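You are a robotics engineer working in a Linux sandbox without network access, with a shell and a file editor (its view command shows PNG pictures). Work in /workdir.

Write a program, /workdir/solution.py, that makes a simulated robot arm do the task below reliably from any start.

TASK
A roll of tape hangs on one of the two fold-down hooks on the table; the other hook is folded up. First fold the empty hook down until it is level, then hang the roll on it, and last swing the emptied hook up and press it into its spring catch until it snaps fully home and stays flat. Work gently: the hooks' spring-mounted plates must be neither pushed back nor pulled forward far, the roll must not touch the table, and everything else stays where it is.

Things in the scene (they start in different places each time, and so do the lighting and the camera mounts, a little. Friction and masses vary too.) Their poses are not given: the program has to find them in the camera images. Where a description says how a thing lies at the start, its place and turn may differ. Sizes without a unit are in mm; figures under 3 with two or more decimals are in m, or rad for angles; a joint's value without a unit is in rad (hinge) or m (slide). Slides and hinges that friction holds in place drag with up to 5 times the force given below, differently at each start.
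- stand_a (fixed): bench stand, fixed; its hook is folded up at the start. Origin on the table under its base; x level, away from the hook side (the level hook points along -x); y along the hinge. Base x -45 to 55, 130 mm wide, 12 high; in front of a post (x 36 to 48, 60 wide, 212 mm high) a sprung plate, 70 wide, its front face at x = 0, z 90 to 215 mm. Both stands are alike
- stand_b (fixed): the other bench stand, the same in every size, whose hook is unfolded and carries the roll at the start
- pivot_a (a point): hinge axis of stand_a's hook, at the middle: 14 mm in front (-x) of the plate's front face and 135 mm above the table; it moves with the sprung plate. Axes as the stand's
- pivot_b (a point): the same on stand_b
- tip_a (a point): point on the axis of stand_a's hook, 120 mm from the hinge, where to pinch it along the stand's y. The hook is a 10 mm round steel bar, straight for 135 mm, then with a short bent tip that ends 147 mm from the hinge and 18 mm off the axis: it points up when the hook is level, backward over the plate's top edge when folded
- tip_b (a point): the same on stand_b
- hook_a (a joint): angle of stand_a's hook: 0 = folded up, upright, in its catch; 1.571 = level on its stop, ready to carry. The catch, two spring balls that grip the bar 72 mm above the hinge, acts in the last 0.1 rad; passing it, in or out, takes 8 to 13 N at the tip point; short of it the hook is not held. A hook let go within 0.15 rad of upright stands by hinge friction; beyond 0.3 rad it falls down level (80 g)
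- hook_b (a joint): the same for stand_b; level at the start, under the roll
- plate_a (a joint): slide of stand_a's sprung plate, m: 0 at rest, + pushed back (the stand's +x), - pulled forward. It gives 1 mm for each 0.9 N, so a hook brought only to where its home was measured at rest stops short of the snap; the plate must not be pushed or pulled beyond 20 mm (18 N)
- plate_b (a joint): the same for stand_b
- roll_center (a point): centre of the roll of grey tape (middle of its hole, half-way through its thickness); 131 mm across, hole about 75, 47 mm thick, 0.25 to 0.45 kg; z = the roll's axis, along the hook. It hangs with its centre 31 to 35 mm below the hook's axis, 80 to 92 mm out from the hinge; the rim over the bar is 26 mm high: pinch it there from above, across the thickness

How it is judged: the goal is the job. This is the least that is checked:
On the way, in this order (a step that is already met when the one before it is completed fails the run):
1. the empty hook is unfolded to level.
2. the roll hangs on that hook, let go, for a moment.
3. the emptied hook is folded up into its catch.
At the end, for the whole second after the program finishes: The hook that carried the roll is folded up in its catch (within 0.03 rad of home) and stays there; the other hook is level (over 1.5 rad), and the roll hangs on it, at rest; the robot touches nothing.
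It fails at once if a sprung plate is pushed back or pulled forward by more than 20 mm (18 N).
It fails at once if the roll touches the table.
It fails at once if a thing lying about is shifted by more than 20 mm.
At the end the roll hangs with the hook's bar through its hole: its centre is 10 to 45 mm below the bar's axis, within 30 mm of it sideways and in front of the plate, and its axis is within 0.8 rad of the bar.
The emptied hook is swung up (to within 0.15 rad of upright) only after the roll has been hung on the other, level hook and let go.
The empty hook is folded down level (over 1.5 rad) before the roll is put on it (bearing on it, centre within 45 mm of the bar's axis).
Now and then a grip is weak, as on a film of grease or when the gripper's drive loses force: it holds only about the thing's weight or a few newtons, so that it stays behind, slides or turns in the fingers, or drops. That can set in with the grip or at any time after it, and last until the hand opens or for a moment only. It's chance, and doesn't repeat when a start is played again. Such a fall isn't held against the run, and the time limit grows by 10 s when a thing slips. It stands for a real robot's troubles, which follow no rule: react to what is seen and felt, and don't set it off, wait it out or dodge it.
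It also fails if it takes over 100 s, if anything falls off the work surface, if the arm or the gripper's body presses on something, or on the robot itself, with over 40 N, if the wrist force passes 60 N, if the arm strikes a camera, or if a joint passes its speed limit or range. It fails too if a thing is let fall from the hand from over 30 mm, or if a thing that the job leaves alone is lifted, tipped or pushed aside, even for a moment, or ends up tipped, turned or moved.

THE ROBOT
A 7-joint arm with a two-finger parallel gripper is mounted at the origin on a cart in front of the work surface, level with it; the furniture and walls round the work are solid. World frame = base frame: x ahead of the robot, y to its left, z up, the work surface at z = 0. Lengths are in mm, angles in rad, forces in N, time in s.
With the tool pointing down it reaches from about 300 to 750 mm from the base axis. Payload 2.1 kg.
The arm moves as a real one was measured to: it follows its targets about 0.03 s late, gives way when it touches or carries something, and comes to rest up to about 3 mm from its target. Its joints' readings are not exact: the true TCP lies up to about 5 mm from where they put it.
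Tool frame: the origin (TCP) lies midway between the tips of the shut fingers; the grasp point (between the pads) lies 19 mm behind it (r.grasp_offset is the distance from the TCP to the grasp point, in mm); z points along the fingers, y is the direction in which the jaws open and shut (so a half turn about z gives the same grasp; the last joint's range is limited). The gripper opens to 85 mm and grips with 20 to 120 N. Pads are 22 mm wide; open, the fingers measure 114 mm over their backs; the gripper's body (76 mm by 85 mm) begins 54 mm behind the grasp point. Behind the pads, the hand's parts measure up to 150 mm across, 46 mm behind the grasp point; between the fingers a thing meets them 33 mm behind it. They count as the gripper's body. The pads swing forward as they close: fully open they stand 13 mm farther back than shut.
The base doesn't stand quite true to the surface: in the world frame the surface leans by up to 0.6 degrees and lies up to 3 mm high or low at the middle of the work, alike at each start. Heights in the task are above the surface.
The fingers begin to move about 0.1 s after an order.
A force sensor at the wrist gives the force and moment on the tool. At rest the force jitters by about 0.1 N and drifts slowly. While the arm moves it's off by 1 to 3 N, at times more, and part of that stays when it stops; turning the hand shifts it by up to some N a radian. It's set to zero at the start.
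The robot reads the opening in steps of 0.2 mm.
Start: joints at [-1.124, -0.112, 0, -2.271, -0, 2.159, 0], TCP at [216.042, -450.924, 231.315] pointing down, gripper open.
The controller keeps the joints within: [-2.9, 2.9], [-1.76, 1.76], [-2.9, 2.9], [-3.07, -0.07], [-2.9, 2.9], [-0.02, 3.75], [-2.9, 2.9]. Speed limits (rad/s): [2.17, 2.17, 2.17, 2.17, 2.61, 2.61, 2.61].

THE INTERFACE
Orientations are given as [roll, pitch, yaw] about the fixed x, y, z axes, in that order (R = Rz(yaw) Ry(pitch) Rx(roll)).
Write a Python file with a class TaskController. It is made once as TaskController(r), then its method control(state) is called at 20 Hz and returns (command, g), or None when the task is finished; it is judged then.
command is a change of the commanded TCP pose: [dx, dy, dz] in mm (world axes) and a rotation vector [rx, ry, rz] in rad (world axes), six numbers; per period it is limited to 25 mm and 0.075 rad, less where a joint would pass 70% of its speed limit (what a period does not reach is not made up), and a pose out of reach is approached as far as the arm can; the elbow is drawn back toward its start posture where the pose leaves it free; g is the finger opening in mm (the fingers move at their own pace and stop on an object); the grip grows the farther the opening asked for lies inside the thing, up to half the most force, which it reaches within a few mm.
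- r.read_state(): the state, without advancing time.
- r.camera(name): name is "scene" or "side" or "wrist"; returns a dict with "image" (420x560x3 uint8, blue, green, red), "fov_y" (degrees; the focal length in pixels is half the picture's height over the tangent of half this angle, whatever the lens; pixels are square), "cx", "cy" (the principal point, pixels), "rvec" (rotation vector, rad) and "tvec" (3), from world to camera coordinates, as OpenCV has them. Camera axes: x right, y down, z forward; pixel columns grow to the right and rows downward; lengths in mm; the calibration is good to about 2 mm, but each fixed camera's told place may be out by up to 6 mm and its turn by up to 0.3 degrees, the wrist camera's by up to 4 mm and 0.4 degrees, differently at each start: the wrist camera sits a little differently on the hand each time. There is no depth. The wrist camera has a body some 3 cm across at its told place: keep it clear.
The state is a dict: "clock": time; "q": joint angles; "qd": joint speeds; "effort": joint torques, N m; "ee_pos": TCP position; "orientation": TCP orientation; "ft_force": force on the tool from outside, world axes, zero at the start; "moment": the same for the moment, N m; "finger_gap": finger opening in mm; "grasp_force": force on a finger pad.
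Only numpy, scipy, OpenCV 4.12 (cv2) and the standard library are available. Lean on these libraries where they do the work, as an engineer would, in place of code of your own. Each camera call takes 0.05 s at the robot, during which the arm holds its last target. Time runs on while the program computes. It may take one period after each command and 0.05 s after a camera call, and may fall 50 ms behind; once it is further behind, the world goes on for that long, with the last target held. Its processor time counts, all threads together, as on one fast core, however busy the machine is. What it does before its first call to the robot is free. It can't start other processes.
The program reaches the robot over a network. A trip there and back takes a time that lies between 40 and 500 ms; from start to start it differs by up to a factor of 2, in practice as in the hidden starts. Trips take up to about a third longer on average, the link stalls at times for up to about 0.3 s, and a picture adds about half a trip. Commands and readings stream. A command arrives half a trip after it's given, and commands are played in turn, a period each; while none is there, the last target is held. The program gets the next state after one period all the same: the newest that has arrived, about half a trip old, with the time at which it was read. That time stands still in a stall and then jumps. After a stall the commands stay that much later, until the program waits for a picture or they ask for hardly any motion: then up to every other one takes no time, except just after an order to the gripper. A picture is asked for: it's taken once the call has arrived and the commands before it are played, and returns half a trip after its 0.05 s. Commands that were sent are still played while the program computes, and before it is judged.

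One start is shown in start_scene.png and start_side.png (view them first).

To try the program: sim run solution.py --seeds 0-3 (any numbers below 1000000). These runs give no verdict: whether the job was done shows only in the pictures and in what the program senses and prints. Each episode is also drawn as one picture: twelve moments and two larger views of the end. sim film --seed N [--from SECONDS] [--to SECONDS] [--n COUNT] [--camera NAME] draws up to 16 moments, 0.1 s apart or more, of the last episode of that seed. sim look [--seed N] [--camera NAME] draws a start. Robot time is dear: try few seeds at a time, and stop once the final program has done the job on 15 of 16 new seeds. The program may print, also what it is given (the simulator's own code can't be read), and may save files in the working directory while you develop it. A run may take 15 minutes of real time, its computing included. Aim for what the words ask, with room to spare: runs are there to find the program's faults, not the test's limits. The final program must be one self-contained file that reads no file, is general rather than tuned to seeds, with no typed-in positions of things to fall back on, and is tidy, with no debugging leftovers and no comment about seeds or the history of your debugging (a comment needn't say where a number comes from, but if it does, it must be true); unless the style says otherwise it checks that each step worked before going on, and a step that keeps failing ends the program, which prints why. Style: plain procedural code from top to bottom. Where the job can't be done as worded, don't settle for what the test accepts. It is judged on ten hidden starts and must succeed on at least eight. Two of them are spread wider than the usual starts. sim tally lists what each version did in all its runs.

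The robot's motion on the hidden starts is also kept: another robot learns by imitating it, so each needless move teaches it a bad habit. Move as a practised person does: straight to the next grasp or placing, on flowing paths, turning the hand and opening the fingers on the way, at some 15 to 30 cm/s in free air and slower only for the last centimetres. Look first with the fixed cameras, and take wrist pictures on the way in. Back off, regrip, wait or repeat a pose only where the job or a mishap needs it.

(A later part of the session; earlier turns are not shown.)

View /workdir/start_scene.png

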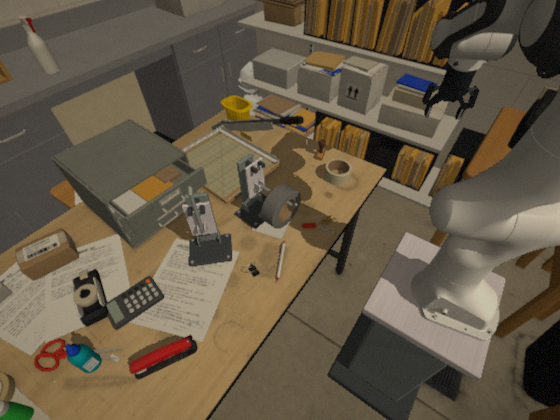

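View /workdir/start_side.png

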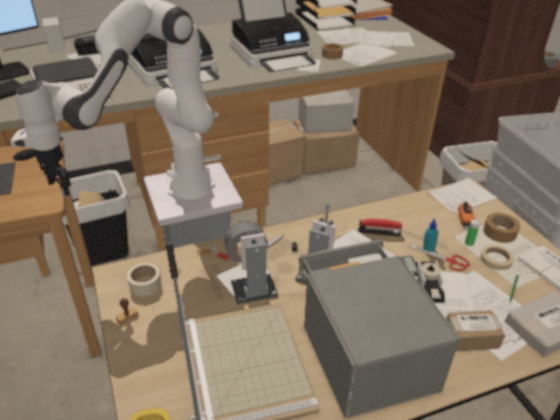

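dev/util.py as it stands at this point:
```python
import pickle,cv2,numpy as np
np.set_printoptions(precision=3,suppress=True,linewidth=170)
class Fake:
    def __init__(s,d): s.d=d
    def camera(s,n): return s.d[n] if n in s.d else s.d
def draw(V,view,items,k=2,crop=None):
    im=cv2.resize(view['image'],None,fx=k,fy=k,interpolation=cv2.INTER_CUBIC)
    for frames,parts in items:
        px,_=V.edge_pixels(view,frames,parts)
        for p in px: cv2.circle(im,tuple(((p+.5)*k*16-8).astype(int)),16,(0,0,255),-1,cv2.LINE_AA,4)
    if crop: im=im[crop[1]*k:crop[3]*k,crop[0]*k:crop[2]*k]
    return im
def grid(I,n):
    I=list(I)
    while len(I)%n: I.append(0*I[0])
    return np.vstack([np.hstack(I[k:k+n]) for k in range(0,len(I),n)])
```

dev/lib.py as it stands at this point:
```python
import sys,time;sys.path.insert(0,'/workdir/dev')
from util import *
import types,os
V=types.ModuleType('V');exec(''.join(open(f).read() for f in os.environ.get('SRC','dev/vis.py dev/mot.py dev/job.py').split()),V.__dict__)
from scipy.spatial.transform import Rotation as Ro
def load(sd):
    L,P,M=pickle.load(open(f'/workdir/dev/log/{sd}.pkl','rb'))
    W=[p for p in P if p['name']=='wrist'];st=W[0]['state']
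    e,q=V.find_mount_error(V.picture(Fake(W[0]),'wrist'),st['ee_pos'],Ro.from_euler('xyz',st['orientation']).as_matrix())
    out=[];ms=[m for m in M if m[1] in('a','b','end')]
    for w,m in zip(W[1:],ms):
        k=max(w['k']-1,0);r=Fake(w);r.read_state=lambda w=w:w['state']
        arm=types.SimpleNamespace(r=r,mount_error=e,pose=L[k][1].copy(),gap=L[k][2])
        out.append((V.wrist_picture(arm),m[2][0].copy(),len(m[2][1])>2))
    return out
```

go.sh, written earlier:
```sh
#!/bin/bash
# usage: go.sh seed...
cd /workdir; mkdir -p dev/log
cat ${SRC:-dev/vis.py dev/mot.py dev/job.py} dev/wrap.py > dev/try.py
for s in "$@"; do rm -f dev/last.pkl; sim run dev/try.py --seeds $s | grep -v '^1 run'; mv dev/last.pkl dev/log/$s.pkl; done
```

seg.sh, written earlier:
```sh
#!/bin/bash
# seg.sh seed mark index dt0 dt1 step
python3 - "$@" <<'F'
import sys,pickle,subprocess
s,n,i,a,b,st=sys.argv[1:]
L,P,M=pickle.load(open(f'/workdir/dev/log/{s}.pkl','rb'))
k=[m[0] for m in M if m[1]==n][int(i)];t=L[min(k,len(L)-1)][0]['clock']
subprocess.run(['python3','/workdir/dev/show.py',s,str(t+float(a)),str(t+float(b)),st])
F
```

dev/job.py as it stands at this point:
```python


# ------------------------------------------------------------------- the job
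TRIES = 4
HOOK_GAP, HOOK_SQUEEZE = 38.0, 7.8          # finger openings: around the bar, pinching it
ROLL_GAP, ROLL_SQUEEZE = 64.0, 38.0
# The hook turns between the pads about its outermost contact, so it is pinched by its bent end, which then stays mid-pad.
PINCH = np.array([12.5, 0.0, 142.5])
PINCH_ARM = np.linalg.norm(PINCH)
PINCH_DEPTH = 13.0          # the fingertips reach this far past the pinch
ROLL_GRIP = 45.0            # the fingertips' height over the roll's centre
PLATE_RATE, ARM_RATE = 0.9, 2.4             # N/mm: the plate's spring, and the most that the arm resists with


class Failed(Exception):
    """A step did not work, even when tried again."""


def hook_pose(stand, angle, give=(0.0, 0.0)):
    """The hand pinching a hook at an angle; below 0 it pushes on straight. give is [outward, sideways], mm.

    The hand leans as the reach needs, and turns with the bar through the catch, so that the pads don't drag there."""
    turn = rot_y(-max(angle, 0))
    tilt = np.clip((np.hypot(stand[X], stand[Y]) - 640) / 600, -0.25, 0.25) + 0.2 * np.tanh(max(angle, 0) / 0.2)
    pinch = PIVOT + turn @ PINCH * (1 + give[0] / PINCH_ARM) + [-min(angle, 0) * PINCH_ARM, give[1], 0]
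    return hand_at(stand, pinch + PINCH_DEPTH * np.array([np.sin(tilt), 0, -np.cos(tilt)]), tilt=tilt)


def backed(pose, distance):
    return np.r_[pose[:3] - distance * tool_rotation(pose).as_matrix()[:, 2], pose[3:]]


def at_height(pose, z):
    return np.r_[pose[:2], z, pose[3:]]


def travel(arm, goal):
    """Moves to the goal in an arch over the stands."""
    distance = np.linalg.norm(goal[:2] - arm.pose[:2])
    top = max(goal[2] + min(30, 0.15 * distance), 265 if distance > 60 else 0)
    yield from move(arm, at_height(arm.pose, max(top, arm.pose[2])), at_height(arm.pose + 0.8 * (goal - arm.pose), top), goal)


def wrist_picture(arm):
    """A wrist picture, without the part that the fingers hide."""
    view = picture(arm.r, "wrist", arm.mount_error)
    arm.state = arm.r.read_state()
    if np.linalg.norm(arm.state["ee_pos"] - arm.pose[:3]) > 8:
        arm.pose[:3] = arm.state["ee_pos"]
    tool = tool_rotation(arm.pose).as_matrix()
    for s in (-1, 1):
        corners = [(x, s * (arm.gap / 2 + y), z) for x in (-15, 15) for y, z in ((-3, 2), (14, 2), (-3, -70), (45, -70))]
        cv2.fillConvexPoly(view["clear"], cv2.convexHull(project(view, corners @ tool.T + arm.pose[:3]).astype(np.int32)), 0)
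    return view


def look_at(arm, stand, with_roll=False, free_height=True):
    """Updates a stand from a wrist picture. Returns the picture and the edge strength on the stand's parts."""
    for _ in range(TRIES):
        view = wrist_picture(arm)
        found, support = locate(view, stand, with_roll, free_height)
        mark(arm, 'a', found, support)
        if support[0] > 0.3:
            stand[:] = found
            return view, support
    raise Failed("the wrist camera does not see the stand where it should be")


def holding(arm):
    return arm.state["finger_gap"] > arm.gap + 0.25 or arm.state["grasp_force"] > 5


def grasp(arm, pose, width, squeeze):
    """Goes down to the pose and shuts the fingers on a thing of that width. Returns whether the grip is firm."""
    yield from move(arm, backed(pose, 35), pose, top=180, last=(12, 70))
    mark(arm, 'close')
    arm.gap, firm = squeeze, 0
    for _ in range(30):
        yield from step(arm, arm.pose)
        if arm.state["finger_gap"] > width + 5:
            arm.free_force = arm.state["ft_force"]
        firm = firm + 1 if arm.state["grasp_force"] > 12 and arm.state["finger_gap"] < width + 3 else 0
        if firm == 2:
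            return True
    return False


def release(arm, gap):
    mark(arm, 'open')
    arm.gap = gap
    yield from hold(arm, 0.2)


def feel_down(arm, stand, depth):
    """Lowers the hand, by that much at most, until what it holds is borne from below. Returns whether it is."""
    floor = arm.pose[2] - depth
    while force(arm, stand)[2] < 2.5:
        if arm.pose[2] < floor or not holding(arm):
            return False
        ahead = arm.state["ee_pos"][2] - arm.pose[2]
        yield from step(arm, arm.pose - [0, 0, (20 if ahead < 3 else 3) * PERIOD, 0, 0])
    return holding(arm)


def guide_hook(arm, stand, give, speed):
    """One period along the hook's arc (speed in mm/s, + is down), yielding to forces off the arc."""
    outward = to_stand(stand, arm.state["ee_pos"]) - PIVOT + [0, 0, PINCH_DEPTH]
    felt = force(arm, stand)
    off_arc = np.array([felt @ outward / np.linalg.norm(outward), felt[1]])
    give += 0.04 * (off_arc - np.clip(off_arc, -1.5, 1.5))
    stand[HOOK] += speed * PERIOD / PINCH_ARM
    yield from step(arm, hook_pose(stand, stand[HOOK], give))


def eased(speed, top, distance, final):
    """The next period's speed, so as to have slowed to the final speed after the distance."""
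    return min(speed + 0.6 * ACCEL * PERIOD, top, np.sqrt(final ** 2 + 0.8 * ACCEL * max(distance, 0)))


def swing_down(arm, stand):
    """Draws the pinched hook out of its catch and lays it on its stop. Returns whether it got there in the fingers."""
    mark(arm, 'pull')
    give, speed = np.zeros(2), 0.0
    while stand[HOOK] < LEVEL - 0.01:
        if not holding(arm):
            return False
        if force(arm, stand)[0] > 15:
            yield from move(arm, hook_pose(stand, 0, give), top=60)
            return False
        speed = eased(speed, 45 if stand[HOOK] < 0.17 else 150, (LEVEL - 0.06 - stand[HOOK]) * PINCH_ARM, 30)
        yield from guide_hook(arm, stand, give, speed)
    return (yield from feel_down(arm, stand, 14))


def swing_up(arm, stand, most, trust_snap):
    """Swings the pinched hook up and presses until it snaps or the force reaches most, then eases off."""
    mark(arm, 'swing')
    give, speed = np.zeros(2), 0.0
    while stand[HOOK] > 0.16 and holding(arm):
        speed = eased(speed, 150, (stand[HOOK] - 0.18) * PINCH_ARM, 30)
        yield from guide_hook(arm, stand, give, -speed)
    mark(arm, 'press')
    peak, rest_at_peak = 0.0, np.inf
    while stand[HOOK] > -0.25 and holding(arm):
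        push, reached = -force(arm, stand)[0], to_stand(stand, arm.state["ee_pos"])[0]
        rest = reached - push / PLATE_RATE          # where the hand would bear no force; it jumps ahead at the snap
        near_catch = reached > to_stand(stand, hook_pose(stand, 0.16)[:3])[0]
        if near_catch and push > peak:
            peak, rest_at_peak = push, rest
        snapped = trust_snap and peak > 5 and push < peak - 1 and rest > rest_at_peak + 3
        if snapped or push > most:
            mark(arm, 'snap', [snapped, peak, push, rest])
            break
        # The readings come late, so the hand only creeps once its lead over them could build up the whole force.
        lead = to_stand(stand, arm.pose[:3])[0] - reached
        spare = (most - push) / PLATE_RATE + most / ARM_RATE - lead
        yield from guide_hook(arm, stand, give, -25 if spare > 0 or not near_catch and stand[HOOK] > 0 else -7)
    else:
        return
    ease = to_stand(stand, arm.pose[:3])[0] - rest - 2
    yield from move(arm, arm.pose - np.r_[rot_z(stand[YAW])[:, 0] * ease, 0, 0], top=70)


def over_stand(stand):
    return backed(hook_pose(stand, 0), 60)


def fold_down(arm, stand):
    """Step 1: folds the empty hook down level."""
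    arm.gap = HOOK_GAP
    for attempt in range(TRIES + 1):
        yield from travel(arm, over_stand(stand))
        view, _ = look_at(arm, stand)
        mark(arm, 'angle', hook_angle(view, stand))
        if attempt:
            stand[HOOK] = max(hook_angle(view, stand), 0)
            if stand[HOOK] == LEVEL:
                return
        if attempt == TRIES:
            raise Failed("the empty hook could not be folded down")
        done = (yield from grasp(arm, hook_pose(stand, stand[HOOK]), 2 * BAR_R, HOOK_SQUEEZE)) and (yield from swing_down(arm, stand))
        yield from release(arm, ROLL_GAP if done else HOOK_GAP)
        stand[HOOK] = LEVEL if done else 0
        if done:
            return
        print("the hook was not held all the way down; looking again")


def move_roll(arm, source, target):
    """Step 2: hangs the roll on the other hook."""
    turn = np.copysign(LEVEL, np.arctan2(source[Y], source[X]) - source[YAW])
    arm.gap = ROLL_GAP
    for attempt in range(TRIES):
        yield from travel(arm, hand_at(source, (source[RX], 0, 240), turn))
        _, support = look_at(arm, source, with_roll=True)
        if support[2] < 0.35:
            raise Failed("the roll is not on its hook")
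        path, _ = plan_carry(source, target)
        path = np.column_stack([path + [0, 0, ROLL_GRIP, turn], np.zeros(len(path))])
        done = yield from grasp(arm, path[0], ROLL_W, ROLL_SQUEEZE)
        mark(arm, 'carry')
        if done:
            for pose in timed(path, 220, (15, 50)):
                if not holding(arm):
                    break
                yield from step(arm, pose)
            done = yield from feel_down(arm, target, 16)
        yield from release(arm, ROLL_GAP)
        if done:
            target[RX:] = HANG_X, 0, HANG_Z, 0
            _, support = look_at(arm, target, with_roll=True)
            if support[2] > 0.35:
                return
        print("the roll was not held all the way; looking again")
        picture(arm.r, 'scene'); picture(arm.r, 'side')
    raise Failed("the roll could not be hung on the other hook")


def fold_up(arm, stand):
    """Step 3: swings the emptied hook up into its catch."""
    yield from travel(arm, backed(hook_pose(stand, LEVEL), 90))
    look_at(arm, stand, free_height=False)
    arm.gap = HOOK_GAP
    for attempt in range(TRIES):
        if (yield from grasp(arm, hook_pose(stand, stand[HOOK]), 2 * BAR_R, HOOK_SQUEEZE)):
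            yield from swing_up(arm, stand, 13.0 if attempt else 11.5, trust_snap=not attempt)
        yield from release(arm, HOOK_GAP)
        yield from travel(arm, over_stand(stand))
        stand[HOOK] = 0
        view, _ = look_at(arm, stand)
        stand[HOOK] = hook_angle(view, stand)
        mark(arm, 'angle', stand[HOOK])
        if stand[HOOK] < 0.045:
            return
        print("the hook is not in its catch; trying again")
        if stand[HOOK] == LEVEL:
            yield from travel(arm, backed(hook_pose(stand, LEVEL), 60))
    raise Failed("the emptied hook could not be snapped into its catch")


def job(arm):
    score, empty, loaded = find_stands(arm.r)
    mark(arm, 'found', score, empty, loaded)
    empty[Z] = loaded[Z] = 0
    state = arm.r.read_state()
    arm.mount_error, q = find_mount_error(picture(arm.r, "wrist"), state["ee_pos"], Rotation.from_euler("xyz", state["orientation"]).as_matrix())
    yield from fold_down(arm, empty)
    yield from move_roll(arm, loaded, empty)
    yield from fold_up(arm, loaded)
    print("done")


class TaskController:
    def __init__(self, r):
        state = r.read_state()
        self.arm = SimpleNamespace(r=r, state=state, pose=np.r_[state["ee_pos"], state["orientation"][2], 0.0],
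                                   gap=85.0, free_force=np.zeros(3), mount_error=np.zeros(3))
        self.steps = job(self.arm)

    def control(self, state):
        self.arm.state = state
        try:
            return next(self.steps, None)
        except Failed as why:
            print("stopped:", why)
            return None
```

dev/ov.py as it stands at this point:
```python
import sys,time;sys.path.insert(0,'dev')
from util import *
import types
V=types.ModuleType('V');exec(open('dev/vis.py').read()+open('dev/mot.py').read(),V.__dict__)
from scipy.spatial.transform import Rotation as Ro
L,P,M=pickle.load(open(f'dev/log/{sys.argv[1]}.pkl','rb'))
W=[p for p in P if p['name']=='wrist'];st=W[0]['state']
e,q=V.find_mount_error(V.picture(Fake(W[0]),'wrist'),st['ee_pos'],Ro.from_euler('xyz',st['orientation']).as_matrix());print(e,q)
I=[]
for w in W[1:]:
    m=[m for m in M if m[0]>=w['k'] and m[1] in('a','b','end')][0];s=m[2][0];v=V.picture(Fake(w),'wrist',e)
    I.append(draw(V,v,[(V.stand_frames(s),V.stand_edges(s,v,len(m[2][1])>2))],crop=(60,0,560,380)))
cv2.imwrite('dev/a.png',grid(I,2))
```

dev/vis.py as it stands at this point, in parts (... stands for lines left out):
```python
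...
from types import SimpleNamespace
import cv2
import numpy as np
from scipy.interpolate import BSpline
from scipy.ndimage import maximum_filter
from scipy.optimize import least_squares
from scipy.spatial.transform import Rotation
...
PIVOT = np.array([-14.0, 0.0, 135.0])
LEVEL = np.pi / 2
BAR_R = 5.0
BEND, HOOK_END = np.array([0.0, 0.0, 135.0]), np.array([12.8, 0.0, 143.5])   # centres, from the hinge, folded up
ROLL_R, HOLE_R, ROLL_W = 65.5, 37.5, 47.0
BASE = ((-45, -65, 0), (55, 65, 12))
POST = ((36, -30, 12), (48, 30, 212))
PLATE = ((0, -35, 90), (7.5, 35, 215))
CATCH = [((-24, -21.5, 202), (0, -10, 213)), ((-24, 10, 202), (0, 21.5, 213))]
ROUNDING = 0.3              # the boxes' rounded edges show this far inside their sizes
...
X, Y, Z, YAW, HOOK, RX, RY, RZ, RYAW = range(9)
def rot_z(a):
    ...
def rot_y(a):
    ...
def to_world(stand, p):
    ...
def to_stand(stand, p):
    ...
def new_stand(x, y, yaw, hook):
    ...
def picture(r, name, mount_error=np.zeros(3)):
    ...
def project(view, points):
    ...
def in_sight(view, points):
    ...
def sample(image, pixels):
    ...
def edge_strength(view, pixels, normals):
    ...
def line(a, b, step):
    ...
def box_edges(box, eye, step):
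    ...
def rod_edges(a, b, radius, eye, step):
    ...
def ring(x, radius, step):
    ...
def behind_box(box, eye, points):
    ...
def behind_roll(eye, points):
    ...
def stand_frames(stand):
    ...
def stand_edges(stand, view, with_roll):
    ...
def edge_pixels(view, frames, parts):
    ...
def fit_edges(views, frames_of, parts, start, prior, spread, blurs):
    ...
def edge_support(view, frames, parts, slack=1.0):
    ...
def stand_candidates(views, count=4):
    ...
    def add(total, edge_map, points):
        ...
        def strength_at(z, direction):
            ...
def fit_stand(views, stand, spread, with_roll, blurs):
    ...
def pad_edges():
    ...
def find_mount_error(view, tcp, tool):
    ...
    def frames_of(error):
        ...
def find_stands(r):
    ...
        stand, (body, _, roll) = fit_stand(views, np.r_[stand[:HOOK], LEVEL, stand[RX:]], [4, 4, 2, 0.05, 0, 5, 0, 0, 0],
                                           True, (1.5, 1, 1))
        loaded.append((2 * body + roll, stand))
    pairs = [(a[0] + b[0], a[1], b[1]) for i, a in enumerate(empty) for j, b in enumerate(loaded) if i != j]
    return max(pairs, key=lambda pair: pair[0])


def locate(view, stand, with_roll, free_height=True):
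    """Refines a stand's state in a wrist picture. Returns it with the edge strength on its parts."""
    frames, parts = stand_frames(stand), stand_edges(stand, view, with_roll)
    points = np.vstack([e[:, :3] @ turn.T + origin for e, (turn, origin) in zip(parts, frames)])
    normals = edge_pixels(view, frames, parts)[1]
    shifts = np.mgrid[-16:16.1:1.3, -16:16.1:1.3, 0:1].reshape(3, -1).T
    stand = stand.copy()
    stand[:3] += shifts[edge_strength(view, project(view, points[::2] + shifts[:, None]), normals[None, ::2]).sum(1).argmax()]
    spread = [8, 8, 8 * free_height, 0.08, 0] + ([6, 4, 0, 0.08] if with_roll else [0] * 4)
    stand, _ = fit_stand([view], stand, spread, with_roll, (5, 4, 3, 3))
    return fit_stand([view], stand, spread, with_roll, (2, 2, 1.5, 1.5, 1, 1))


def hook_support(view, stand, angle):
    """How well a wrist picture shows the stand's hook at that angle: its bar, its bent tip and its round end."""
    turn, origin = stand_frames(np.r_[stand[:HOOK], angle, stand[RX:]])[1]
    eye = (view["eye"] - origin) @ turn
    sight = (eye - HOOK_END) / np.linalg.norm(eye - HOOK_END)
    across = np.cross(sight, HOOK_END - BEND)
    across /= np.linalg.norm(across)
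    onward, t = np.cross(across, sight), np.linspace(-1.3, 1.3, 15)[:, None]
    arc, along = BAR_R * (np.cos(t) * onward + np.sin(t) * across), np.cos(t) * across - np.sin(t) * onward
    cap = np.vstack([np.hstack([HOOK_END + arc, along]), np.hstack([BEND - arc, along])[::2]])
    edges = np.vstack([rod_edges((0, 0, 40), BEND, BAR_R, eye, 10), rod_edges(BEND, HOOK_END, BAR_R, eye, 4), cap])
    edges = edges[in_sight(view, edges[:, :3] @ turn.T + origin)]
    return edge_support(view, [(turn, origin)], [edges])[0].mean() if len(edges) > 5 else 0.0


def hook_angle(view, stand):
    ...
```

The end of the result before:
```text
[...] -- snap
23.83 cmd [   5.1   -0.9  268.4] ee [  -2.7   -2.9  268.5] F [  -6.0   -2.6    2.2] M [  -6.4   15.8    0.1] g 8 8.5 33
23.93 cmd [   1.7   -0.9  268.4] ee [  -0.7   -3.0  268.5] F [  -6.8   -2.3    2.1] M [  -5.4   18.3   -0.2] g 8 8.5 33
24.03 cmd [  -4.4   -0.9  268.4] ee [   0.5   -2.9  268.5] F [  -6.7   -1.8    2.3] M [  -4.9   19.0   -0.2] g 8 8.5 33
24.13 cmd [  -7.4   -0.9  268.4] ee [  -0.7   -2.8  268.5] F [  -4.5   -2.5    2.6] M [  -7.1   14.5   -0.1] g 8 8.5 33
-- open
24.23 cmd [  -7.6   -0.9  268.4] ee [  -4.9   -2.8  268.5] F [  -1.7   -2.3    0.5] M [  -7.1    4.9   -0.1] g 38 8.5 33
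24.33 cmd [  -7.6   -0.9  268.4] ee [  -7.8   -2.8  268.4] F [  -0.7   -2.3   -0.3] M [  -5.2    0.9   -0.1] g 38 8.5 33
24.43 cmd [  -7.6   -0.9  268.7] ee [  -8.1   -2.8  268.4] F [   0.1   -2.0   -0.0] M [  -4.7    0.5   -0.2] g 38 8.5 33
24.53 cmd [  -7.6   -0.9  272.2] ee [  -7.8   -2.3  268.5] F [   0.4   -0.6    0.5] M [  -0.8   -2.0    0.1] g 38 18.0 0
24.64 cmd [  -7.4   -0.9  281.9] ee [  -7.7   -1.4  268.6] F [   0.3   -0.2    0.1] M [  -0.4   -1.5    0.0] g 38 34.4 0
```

```bash
cd /workdir; sed -i 's/(20 if ahead < 3 else 3)/(20 if ahead < 4.5 else 4)/' dev/job.py; dev/go.sh 3 4 5 6 | grep -v -E ' (close|pull|open|carry|swing|press)$'
```

```text
seed 3: ran (20.27 s, 0.85 s of it while the program computed)
  peaks (forces smoothed over 0.04 s; joint_speed as a share of its limit): {'wrist_N': 10.44, 'joint_speed': 0.38}
  printed:
    0.00 found 3.320377 [ 545.99  -29.02   -5.12   -0.15    0.   -100.      0.    102.      0.  ] [ 539.78  164.56   -4.52   -0.25    1.57 -105.39    0.    102.      0.  ]
    4.24 a [ 540.95  -27.57   -5.29   -0.13    0.   -100.      0.    102.      0.  ] [0.62 0.28]
    4.24 angle 6.938893903907228e-18
    10.82 a [ 536.13  167.69   -2.75   -0.24    1.57 -104.96    0.94  102.     -0.  ] [0.56 0.53 0.6 ]
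    16.52 a [543.48 -26.3   -2.03  -0.13   1.57 -98.14  -1.08 102.     0.  ] [0.55 0.19 0.19]
    the roll was not held all the way; looking again
    18.85 a [ 536.16  167.8    -2.74   -0.24    1.57 -102.16    3.16  102.      0.03] [0.55 0.51 0.11]
    stopped: the roll is not on its hook
seed 3 drawn, picture: /workdir/pics/film_27_3.png
seed 4: ran (26.52 s, 0.82 s of it while the program computed)
  peaks (forces smoothed over 0.04 s; joint_speed as a share of its limit): {'wrist_N': 8.43, 'joint_speed': 0.73}
  printed:
    0.00 found 2.845586 [ 620.28  322.57   -0.42    0.07    0.   -100.      0.    102.      0.  ] [ 597.64  -67.87   -3.02   -0.23    1.57 -102.52    0.    102.      0.  ]
    5.15 a [ 621.59  324.58   -2.88    0.11    0.   -100.      0.    102.      0.  ] [0.63 0.6 ]
    5.15 angle 0.010000000000000009
    11.42 a [ 598.42  -60.79   -3.55   -0.22    1.57 -101.62    0.86  102.     -0.  ] [0.61 0.57 0.67]
    16.80 a [ 621.99  327.7     0.06    0.11    1.57 -104.36   -2.7   102.      0.  ] [0.61 0.2  0.73]
    19.32 a [ 600.25  -61.58   -3.55   -0.22    1.57 -101.62    0.86  102.     -0.  ] [0.57 0.69]
    23.62 snap [ 1.    7.63  5.81 -9.27]
    25.13 a [ 596.15  -62.48   -4.51   -0.21    0.   -101.62    0.86  102.     -0.  ] [0.61 0.53]
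    25.13 angle 6.938893903907228e-18
    done
seed 4 drawn, picture: /workdir/pics/film_28_4.png
seed 5: ran (23.1 s, 0.88 s of it while the program computed)
  peaks (forces smoothed over 0.04 s; joint_speed as a share of its limit): {'wrist_N': 9.3, 'joint_speed': 0.4}
  printed:
    0.00 found 3.2261903 [ 553.37 -133.2    -2.03   -0.41    0.   -100.      0.    102.      0.  ] [553.48 403.32   1.09  -0.51   1.57 -97.45   0.   102.     0.  ]
    4.16 a [ 548.27 -129.67   -5.22   -0.41    0.   -100.      0.    102.      0.  ] [0.63 0.47]
    4.16 angle 6.938893903907228e-18
    11.43 a [549.71 406.2   -0.71  -0.5    1.57 -97.77   1.02 102.    -0.01] [0.67 0.61 0.7 ]
    18.22 a [ 550.4  -129.73   -2.05   -0.41    1.57  -98.49   -0.7   102.      0.06] [0.63 0.28 0.24]
    the roll was not held all the way; looking again
    21.67 a [549.43 406.24  -0.18  -0.5    1.57 -98.89   1.08 102.     0.  ] [0.67 0.64 0.09]
    stopped: the roll is not on its hook
seed 5 drawn, picture: /workdir/pics/film_29_5.png
seed 6: ran (28.74 s, 0.92 s of it while the program computed)
  peaks (forces smoothed over 0.04 s; joint_speed as a share of its limit): {'wrist_N': 9.83, 'joint_speed': 0.56}
  printed:
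    0.00 found 3.09457 [ 493.4   361.95   -2.01    0.37    0.   -100.      0.    102.      0.  ] [ 592.03  -66.35   -2.18    0.1     1.57 -103.75    0.    102.      0.  ]
    5.39 a [ 486.76  361.46   -4.17    0.39    0.   -100.      0.    102.      0.  ] [0.66 0.44]
    5.39 angle 0.010000000000000009
    12.22 a [ 586.93  -67.66   -2.24    0.11    1.57 -104.      1.34  102.      0.  ] [0.63 0.57 0.64]
    18.24 a [ 487.66  364.36   -1.66    0.39    1.57 -105.41   -1.52  102.      0.  ] [0.62 0.08 0.67]
    20.77 a [ 588.88  -68.48   -2.24    0.11    1.57 -104.      1.34  102.      0.  ] [0.57 0.72]
    25.64 snap [ 1.    9.48  7.65 -8.89]
    27.30 a [ 586.97  -68.98   -6.05    0.11    0.   -104.      1.34  102.      0.  ] [0.62 0.44]
    27.30 angle 6.938893903907228e-18
    done
seed 6 drawn, picture: /workdir/pics/film_30_6.png
```

```bash
cd /workdir; cat > dev/wp.py <<'E'
import sys;sys.path.insert(0,'/workdir/dev')
from util import *
I=[]
for a in sys.argv[1:]:
    sd,js=a.split(':');L,P,M=pickle.load(open(f'/workdir/dev/log/{sd}.pkl','rb'))
    I+=[P[int(j)]['image'] for j in js.split(',')]
cv2.imwrite('/workdir/dev/a.png',grid(I,3))
E
python3 dev/wp.py 3:4,5,6 5:4,5,6; dev/seg.sh 3 open 1 -2.2 0.6 2; dev/seg.sh 5 open 1 -1.5 0.6 2
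```

View /workdir/dev/a.png

```text
13.68 cmd [-206.7 -130.2  192.3] ee [-217.5  -70.3  193.3] F [  -0.9   -0.6   -3.4] M [  -1.3   -0.2    0.0] g 38 45.7 64
13.79 cmd [-198.5 -150.5  191.3] ee [-215.3  -94.4  192.0] F [  -0.6   -1.2   -2.6] M [  -1.3   -0.7   -0.1] g 38 45.7 64
13.87 cmd [-187.3 -169.4  190.4] ee [-212.6 -110.4  191.4] F [  -1.0   -0.9   -3.8] M [  -1.0   -0.5   -0.0] g 38 45.7 64
13.97 cmd [-172.5 -185.6  189.4] ee [-207.2 -131.5  191.0] F [  -1.4   -0.2   -4.1] M [  -1.1   -0.2    0.0] g 38 45.7 64
14.08 cmd [-154.3 -197.7  188.4] ee [-197.7 -155.5  190.0] F [  -1.7   -0.2   -3.6] M [  -1.3   -0.9    0.0] g 38 45.7 64
14.19 cmd [-133.4 -204.4  187.1] ee [-186.5 -176.2  189.1] F [  -1.0   -1.2   -4.2] M [  -2.1    0.5   -0.0] g 38 45.7 64
14.29 cmd [-111.5 -206.3  186.3] ee [-171.3 -191.6  188.6] F [  -0.9   -0.3   -3.6] M [  -2.3    0.2   -0.0] g 38 45.7 64
14.38 cmd [ -89.6 -205.1  186.1] ee [-153.5 -201.7  187.4] F [  -1.1   -1.1   -2.9] M [  -2.6   -0.1    0.1] g 38 45.7 64
14.49 cmd [ -70.3 -202.7  183.9] ee [-129.4 -207.9  185.6] F [  -0.2   -0.7   -4.3] M [  -2.2   -1.0   -0.0] g 38 45.7 64
14.57 cmd [ -57.7 -200.8  175.9] ee [-110.5 -208.9  184.6] F [  -0.4   -1.6   -4.1] M [  -2.1   -1.2    0.0] g 38 45.7 64
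14.69 cmd [ -52.9 -200.1  165.6] ee [ -85.1 -206.5  184.3] F [  -0.3   -0.6   -3.8] M [  -1.2   -1.7   -0.0] g 38 45.7 64
14.78 cmd [ -51.6 -199.9  158.9] ee [ -67.8 -203.8  182.3] F [   1.0   -0.7   -2.6] M [  -0.9   -3.0   -0.1] g 38 45.7 64
14.89 cmd [ -51.1 -199.8  154.3] ee [ -55.5 -201.5  172.9] F [   1.3   -0.2   -2.4] M [  -0.1   -3.8    0.0] g 38 45.7 64
14.93 cmd [ -51.0 -199.8  151.5] ee [ -53.6 -201.3  167.4] F [   0.2   -0.4   -3.8] M [  -0.2   -3.2   -0.0] g 38 45.7 64
14.93 cmd [ -50.9 -199.8  149.0] ee [ -53.6 -201.3  167.4] F [   0.2   -0.4   -3.8] M [  -0.2   -3.2   -0.0] g 38 45.7 64
15.18 cmd [ -50.8 -199.7  146.9] ee [ -52.1 -201.4  153.9] F [  -0.0   -0.3   -3.6] M [  -0.9   -1.0   -0.0] g 38 45.7 64
15.29 cmd [ -50.8 -199.7  146.5] ee [ -52.0 -201.3  154.2] F [  -0.1   -0.5   -2.9] M [  -0.9   -1.4   -0.0] g 38 45.7 64
15.38 cmd [ -50.8 -199.7  146.1] ee [ -52.3 -201.3  152.4] F [   0.0   -0.2   -3.1] M [  -1.0   -0.9   -0.0] g 38 45.7 64
15.49 cmd [ -50.8 -199.7  144.1] ee [ -52.1 -201.4  148.5] F [  -0.0   -0.3   -4.0] M [  -1.0   -1.2   -0.0] g 38 45.7 64
15.59 cmd [ -50.8 -199.7  142.1] ee [ -51.2 -201.3  147.1] F [  -0.7   -0.8    0.4] M [  -2.0    0.2    0.1] g 38 45.7 64
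15.69 cmd [ -50.8 -199.7  141.7] ee [ -51.2 -201.3  147.2] F [  -0.9   -0.6    0.3] M [  -2.1    1.3    0.1] g 38 45.7 64
15.78 cmd [ -50.8 -199.7  141.3] ee [ -51.2 -201.3  147.2] F [  -0.7   -0.6    0.6] M [  -2.3    1.3    0.1] g 38 45.7 64
-- open
15.88 cmd [ -50.8 -199.7  141.1] ee [ -51.2 -201.3  146.9] F [  -1.2   -1.0    4.3] M [  -2.8    2.6    0.1] g 64 45.7 65
15.99 cmd [ -50.8 -199.7  141.1] ee [ -50.6 -201.2  146.6] F [  -1.4   -1.5    8.5] M [  -3.4    4.2    0.2] g 64 45.7 65
-- a
16.09 cmd [-104.4   -1.4  140.9] ee [-104.1   -2.9  145.8] F [  -2.0   -1.2    8.7] M [  -3.0    5.1    0.2] g 64 45.7 65
16.30 cmd [  86.8 -484.4  185.3] ee [  28.6 -462.1  185.7] F [   0.7   -0.7   -3.1] M [  -1.6   -0.7    0.3] g 38 45.7 63
16.39 cmd [ 108.6 -486.0  183.9] ee [  45.6 -472.9  185.0] F [   0.4   -0.8   -3.4] M [  -1.7   -0.5    0.3] g 38 45.7 63
16.49 cmd [ 129.7 -484.6  180.3] ee [  66.1 -482.8  184.7] F [   0.0   -0.9   -3.0] M [  -2.6   -1.1    0.3] g 38 45.7 63
16.57 cmd [ 144.3 -482.4  171.5] ee [  84.0 -487.6  184.5] F [   0.4   -0.8   -4.8] M [  -2.5   -1.0    0.1] g 38 45.7 63
16.68 cmd [ 150.0 -481.3  162.2] ee [ 105.9 -489.0  183.2] F [   0.7   -1.6   -3.1] M [  -2.1   -1.3    0.1] g 38 45.7 63
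16.79 cmd [ 151.8 -481.0  156.1] ee [ 130.7 -486.5  179.0] F [   0.3   -1.3   -1.3] M [  -1.3   -2.7    0.2] g 38 45.7 63
16.88 cmd [ 152.6 -480.8  151.9] ee [ 145.0 -483.9  170.8] F [   3.0    0.0   -2.7] M [  -0.3   -4.8    0.3] g 38 45.7 63
16.99 cmd [ 152.8 -480.8  149.2] ee [ 151.0 -482.8  158.0] F [   1.7    0.1   -4.2] M [  -0.8   -2.8    0.3] g 38 45.7 63
17.08 cmd [ 152.9 -480.7  146.7] ee [ 151.5 -482.4  152.6] F [   0.5   -0.6   -4.0] M [  -1.2   -1.5    0.4] g 38 45.7 63
17.20 cmd [ 153.0 -480.7  144.8] ee [ 151.8 -482.3  151.0] F [   0.5   -0.5   -2.8] M [  -0.9   -1.5    0.2] g 38 45.7 63
17.29 cmd [ 153.0 -480.7  143.5] ee [ 151.9 -482.6  148.8] F [   0.6   -0.6   -2.6] M [  -1.2   -1.4    0.3] g 38 45.7 63
17.39 cmd [ 153.0 -480.7  141.5] ee [ 152.1 -482.4  145.6] F [   0.1   -0.6   -3.1] M [  -1.2   -1.6    0.3] g 38 45.7 63
17.47 cmd [ 153.0 -480.7  139.5] ee [ 152.2 -482.2  143.8] F [  -0.4   -1.4   -0.8] M [  -3.0    0.3    0.5] g 38 45.7 63
17.59 cmd [ 153.0 -480.7  138.3] ee [ 152.6 -482.2  143.8] F [  -0.0   -1.2   -0.2] M [  -2.1   -0.1    0.4] g 38 45.7 63
-- open
17.70 cmd [ 153.0 -480.7  138.1] ee [ 153.0 -482.2  143.5] F [  -0.6   -1.6    3.8] M [  -3.4    1.4    0.4] g 64 45.7 64
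17.78 cmd [ 153.0 -480.7  138.1] ee [ 153.5 -482.1  143.3] F [  -0.8   -1.7    7.1] M [  -4.3    2.5    0.5] g 64 45.7 64
-- a
17.88 cmd [-104.0   -1.5  140.0] ee [-103.3   -3.0  144.5] F [  -1.1   -2.0    8.4] M [  -4.2    3.4    0.4] g 64 45.7 64
```

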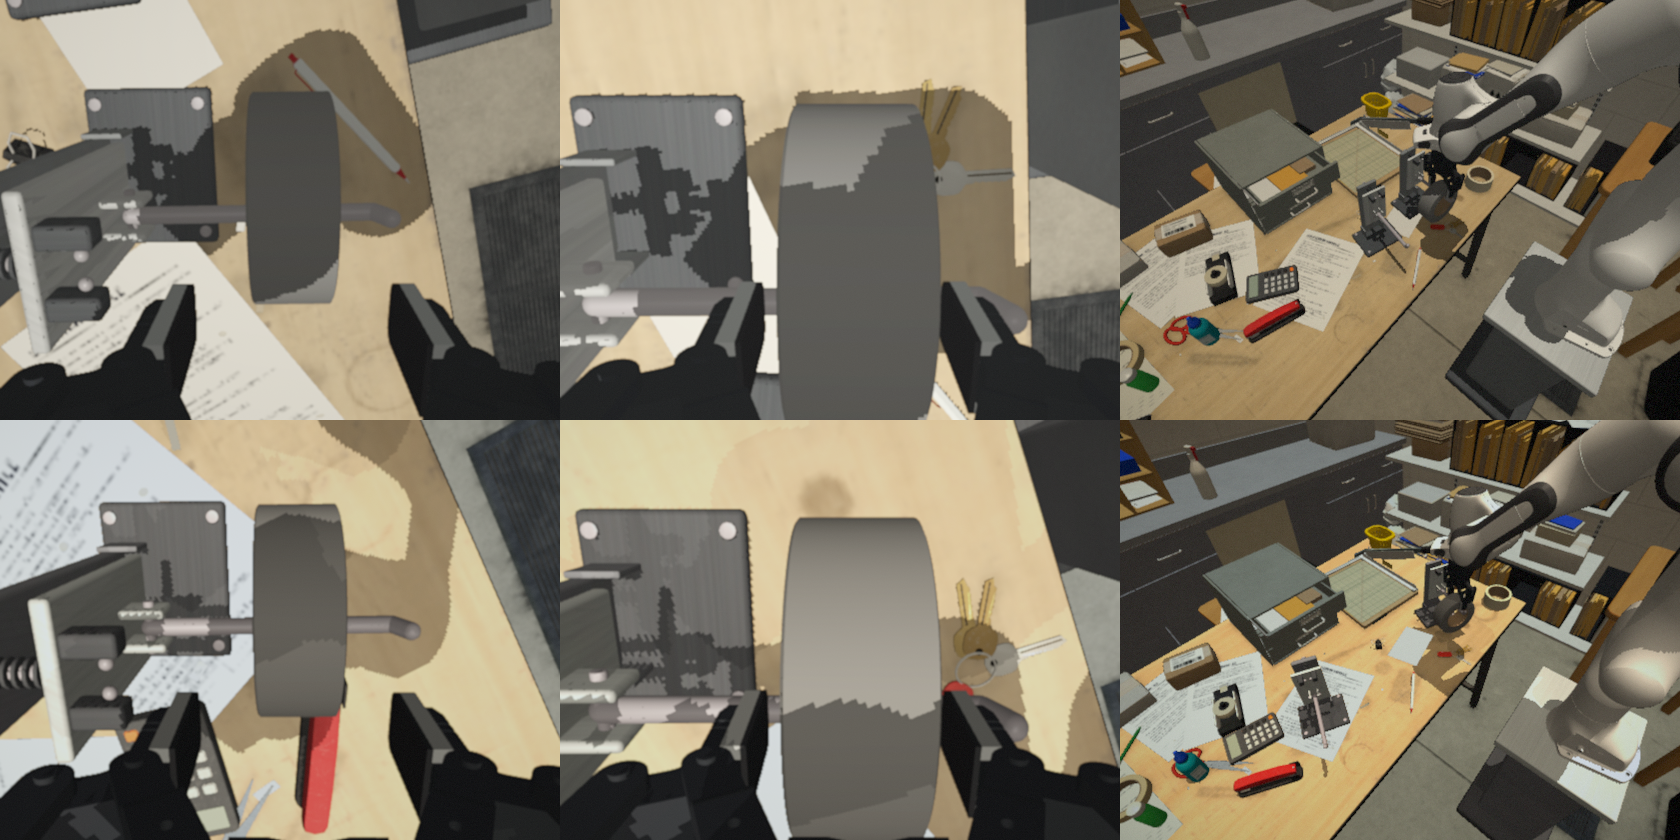

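```bash
cd /workdir; python3 - <<'E'
s=open('dev/vis.py').read()
a=s.index("def locate");b=s.index("def hook_support")
s=s[:a]+'''def best_shift(view, frames, parts, shifts):
    """Of the shifts in the world, the index of the one that lays the parts' edges best on the picture's."""
    points = np.vstack([e[:, :3] @ turn.T + origin for e, (turn, origin) in zip(parts, frames)])
    normals = edge_pixels(view, frames, parts)[1]
    return edge_strength(view, project(view, points[::2] + shifts[:, None]), normals[None, ::2]).sum(1).argmax()


def locate(view, stand, with_roll, free_height=True):
    """Refines a stand's state in a wrist picture. Returns it with the edge strength on its parts."""
    stand = stand.copy()
    shifts = np.mgrid[-18:18.1:1.3, -18:18.1:1.3, 0:1].reshape(3, -1).T
    stand[:3] += shifts[best_shift(view, stand_frames(stand), stand_edges(stand, view, with_roll)[:2], shifts)]
    if with_roll:
        shifts = np.mgrid[-150 - stand[RX]:-55 - stand[RX]:1.0, -6:6.1:2, 0:1].reshape(3, -1).T
        roll = stand_edges(stand, view, True)[2:]
        stand[RX:RYAW] += shifts[best_shift(view, stand_frames(stand)[2:], roll, shifts @ rot_z(stand[YAW]).T)]
    spread = [8, 8, 8 * free_height, 0.08, 0] + ([6, 4, 0, 0.08] if with_roll else [0] * 4)
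    stand, _ = fit_stand([view], stand, spread, with_roll, (5, 4, 3, 3))
    return fit_stand([view], stand, spread, with_roll, (2, 2, 1.5, 1.5, 1, 1))


'''+s[b:]
open('dev/vis.py','w').write(s)
E
cat > dev/t10.py <<'E'
from lib import *
rng=np.random.default_rng(0);bad=0;n=0
for sd in sys.argv[1:]:
    for j,(v,s,r) in enumerate(load(sd)[:5]):
        s[4]=0 if j==0 or (j==4 and not r) else V.LEVEL
        s0,q0=V.locate(v,s,r,j!=3 or r);E=[]
        for k in range(8):
            s1=s0.copy();big=j<2;s1[:4]+=rng.uniform(-1,1,4)*([12,12,6,.09] if big else [5,5,0 if j==3 else 4,.02]);s1[5]+=rng.uniform(-8,8)*r
            s2,q=V.locate(v,s1,r,j!=3 or r);E.append(np.abs(s2-s0)[[0,1,2,3,5]])
        print(sd,j,s0[[0,1,2,3,5,6]],np.array(q0),'maxdev',np.max(E,0))
E
OMP_NUM_THREADS=1 python3 dev/t10.py 2 3 4 5 6 8
```

```text
2 0 [ 478.353  199.104   -3.684   -0.019 -100.       0.   ] [0.624 0.579] maxdev [0.022 0.007 0.097 0.    0.   ]
2 1 [ 585.918   12.098   -2.786   -0.538 -100.249    0.631] [0.579 0.621 0.63 ] maxdev [0.007 0.001 0.013 0.    0.006]
2 2 [ 481.188  199.45    -3.199   -0.025 -106.238   -0.192] [0.556 0.516 0.693] maxdev [0.016 0.002 0.017 0.    0.013]
2 3 [ 587.644   12.799   -2.769   -0.529 -100.243    0.644] [0.562 0.678] maxdev [0.    0.001 0.    0.    0.   ]
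2 4 [ 584.271   12.997   -2.404   -0.532 -100.243    0.644] [0.604 0.387] maxdev [0.003 0.004 0.017 0.    0.   ]
3 0 [ 541.05   -27.557   -5.719   -0.129 -100.       0.   ] [0.633 0.281] maxdev [0.113 0.003 0.388 0.001 0.   ]
3 1 [ 536.123  167.684   -2.771   -0.237 -104.962    0.947] [0.561 0.534 0.601] maxdev [0.003 0.011 0.01  0.    0.003]
3 2 [ 544.264  -26.182   -3.674   -0.131 -106.835   -1.501] [0.571 0.462 0.577] maxdev [0.013 0.004 0.021 0.    0.009]
3 3 [536.658 167.873  -3.462  -0.237 -53.947  -2.444] [0.517 0.539 0.133] maxdev [ 0.514  0.084  0.727  0.001 94.677]
4 0 [ 621.578  324.574   -2.908    0.115 -100.       0.   ] [0.633 0.605] maxdev [0.005 0.001 0.018 0.    0.   ]
4 1 [ 598.422  -60.804   -3.568   -0.216 -101.618    0.854] [0.611 0.567 0.669] maxdev [0.002 0.002 0.005 0.    0.002]
4 2 [ 622.009  327.693    0.044    0.112 -104.365   -2.74 ] [0.606 0.194 0.73 ] maxdev [0.029 0.012 0.095 0.    0.042]
4 3 [ 600.225  -61.579   -3.547   -0.215 -101.618    0.855] [0.567 0.693] maxdev [0. 0. 0. 0. 0.]
4 4 [ 596.13   -62.478   -4.53    -0.214 -101.618    0.855] [0.605 0.525] maxdev [0.006 0.005 0.033 0.    0.   ]
5 0 [ 548.271 -129.676   -5.259   -0.408 -100.       0.   ] [0.635 0.467] maxdev [0.007 0.002 0.04  0.    0.   ]
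5 1 [549.715 406.193  -0.715  -0.498 -97.766   1.022] [0.669 0.608 0.697] maxdev [0.002 0.001 0.005 0.    0.003]
5 2 [ 551.292 -129.911   -4.5     -0.415 -106.531   -0.868] [0.636 0.408 0.699] maxdev [0.01  0.006 0.007 0.    0.012]
5 3 [549.79  406.198  -0.694  -0.498 -85.405   1.042] [0.667 0.643 0.167] maxdev [0.086 0.003 0.14  0.    0.54 ]
6 0 [ 486.777  361.461   -4.172    0.387 -100.       0.   ] [0.655 0.441] maxdev [0.004 0.002 0.016 0.    0.   ]
6 1 [ 586.927  -67.669   -2.231    0.115 -103.996    1.349] [0.63  0.571 0.641] maxdev [0.004 0.007 0.02  0.    0.003]
6 2 [ 487.679  364.355   -1.642    0.389 -105.429   -1.478] [0.622 0.08  0.668] maxdev [0.067 0.021 0.054 0.002 0.065]
6 3 [ 588.894  -68.478   -2.244    0.111 -103.998    1.343] [0.57  0.722] maxdev [0. 0. 0. 0. 0.]
6 4 [ 586.983  -68.975   -6.03     0.11  -103.998    1.343] [0.623 0.439] maxdev [0.004 0.002 0.018 0.    0.   ]
8 0 [ 480.733  308.638   -4.756    0.217 -100.       0.   ] [0.644 0.45 ] maxdev [0.015 0.002 0.054 0.    0.   ]
8 1 [ 542.829 -162.767   -4.033   -0.402 -101.395    1.013] [0.599 0.564 0.667] maxdev [0.004 0.002 0.006 0.    0.004]
8 2 [ 482.217  309.561   -1.986    0.213 -105.525   -0.427] [0.611 0.329 0.685] maxdev [0.025 0.013 0.078 0.    0.051]
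8 3 [ 544.813 -162.287   -4.047   -0.395 -101.409    0.964] [0.62  0.749] maxdev [0. 0. 0. 0. 0.]
8 4 [ 541.679 -162.209   -5.307   -0.397 -101.409    0.964] [0.663 0.413] maxdev [0.002 0.001 0.014 0.    0.   ]
```

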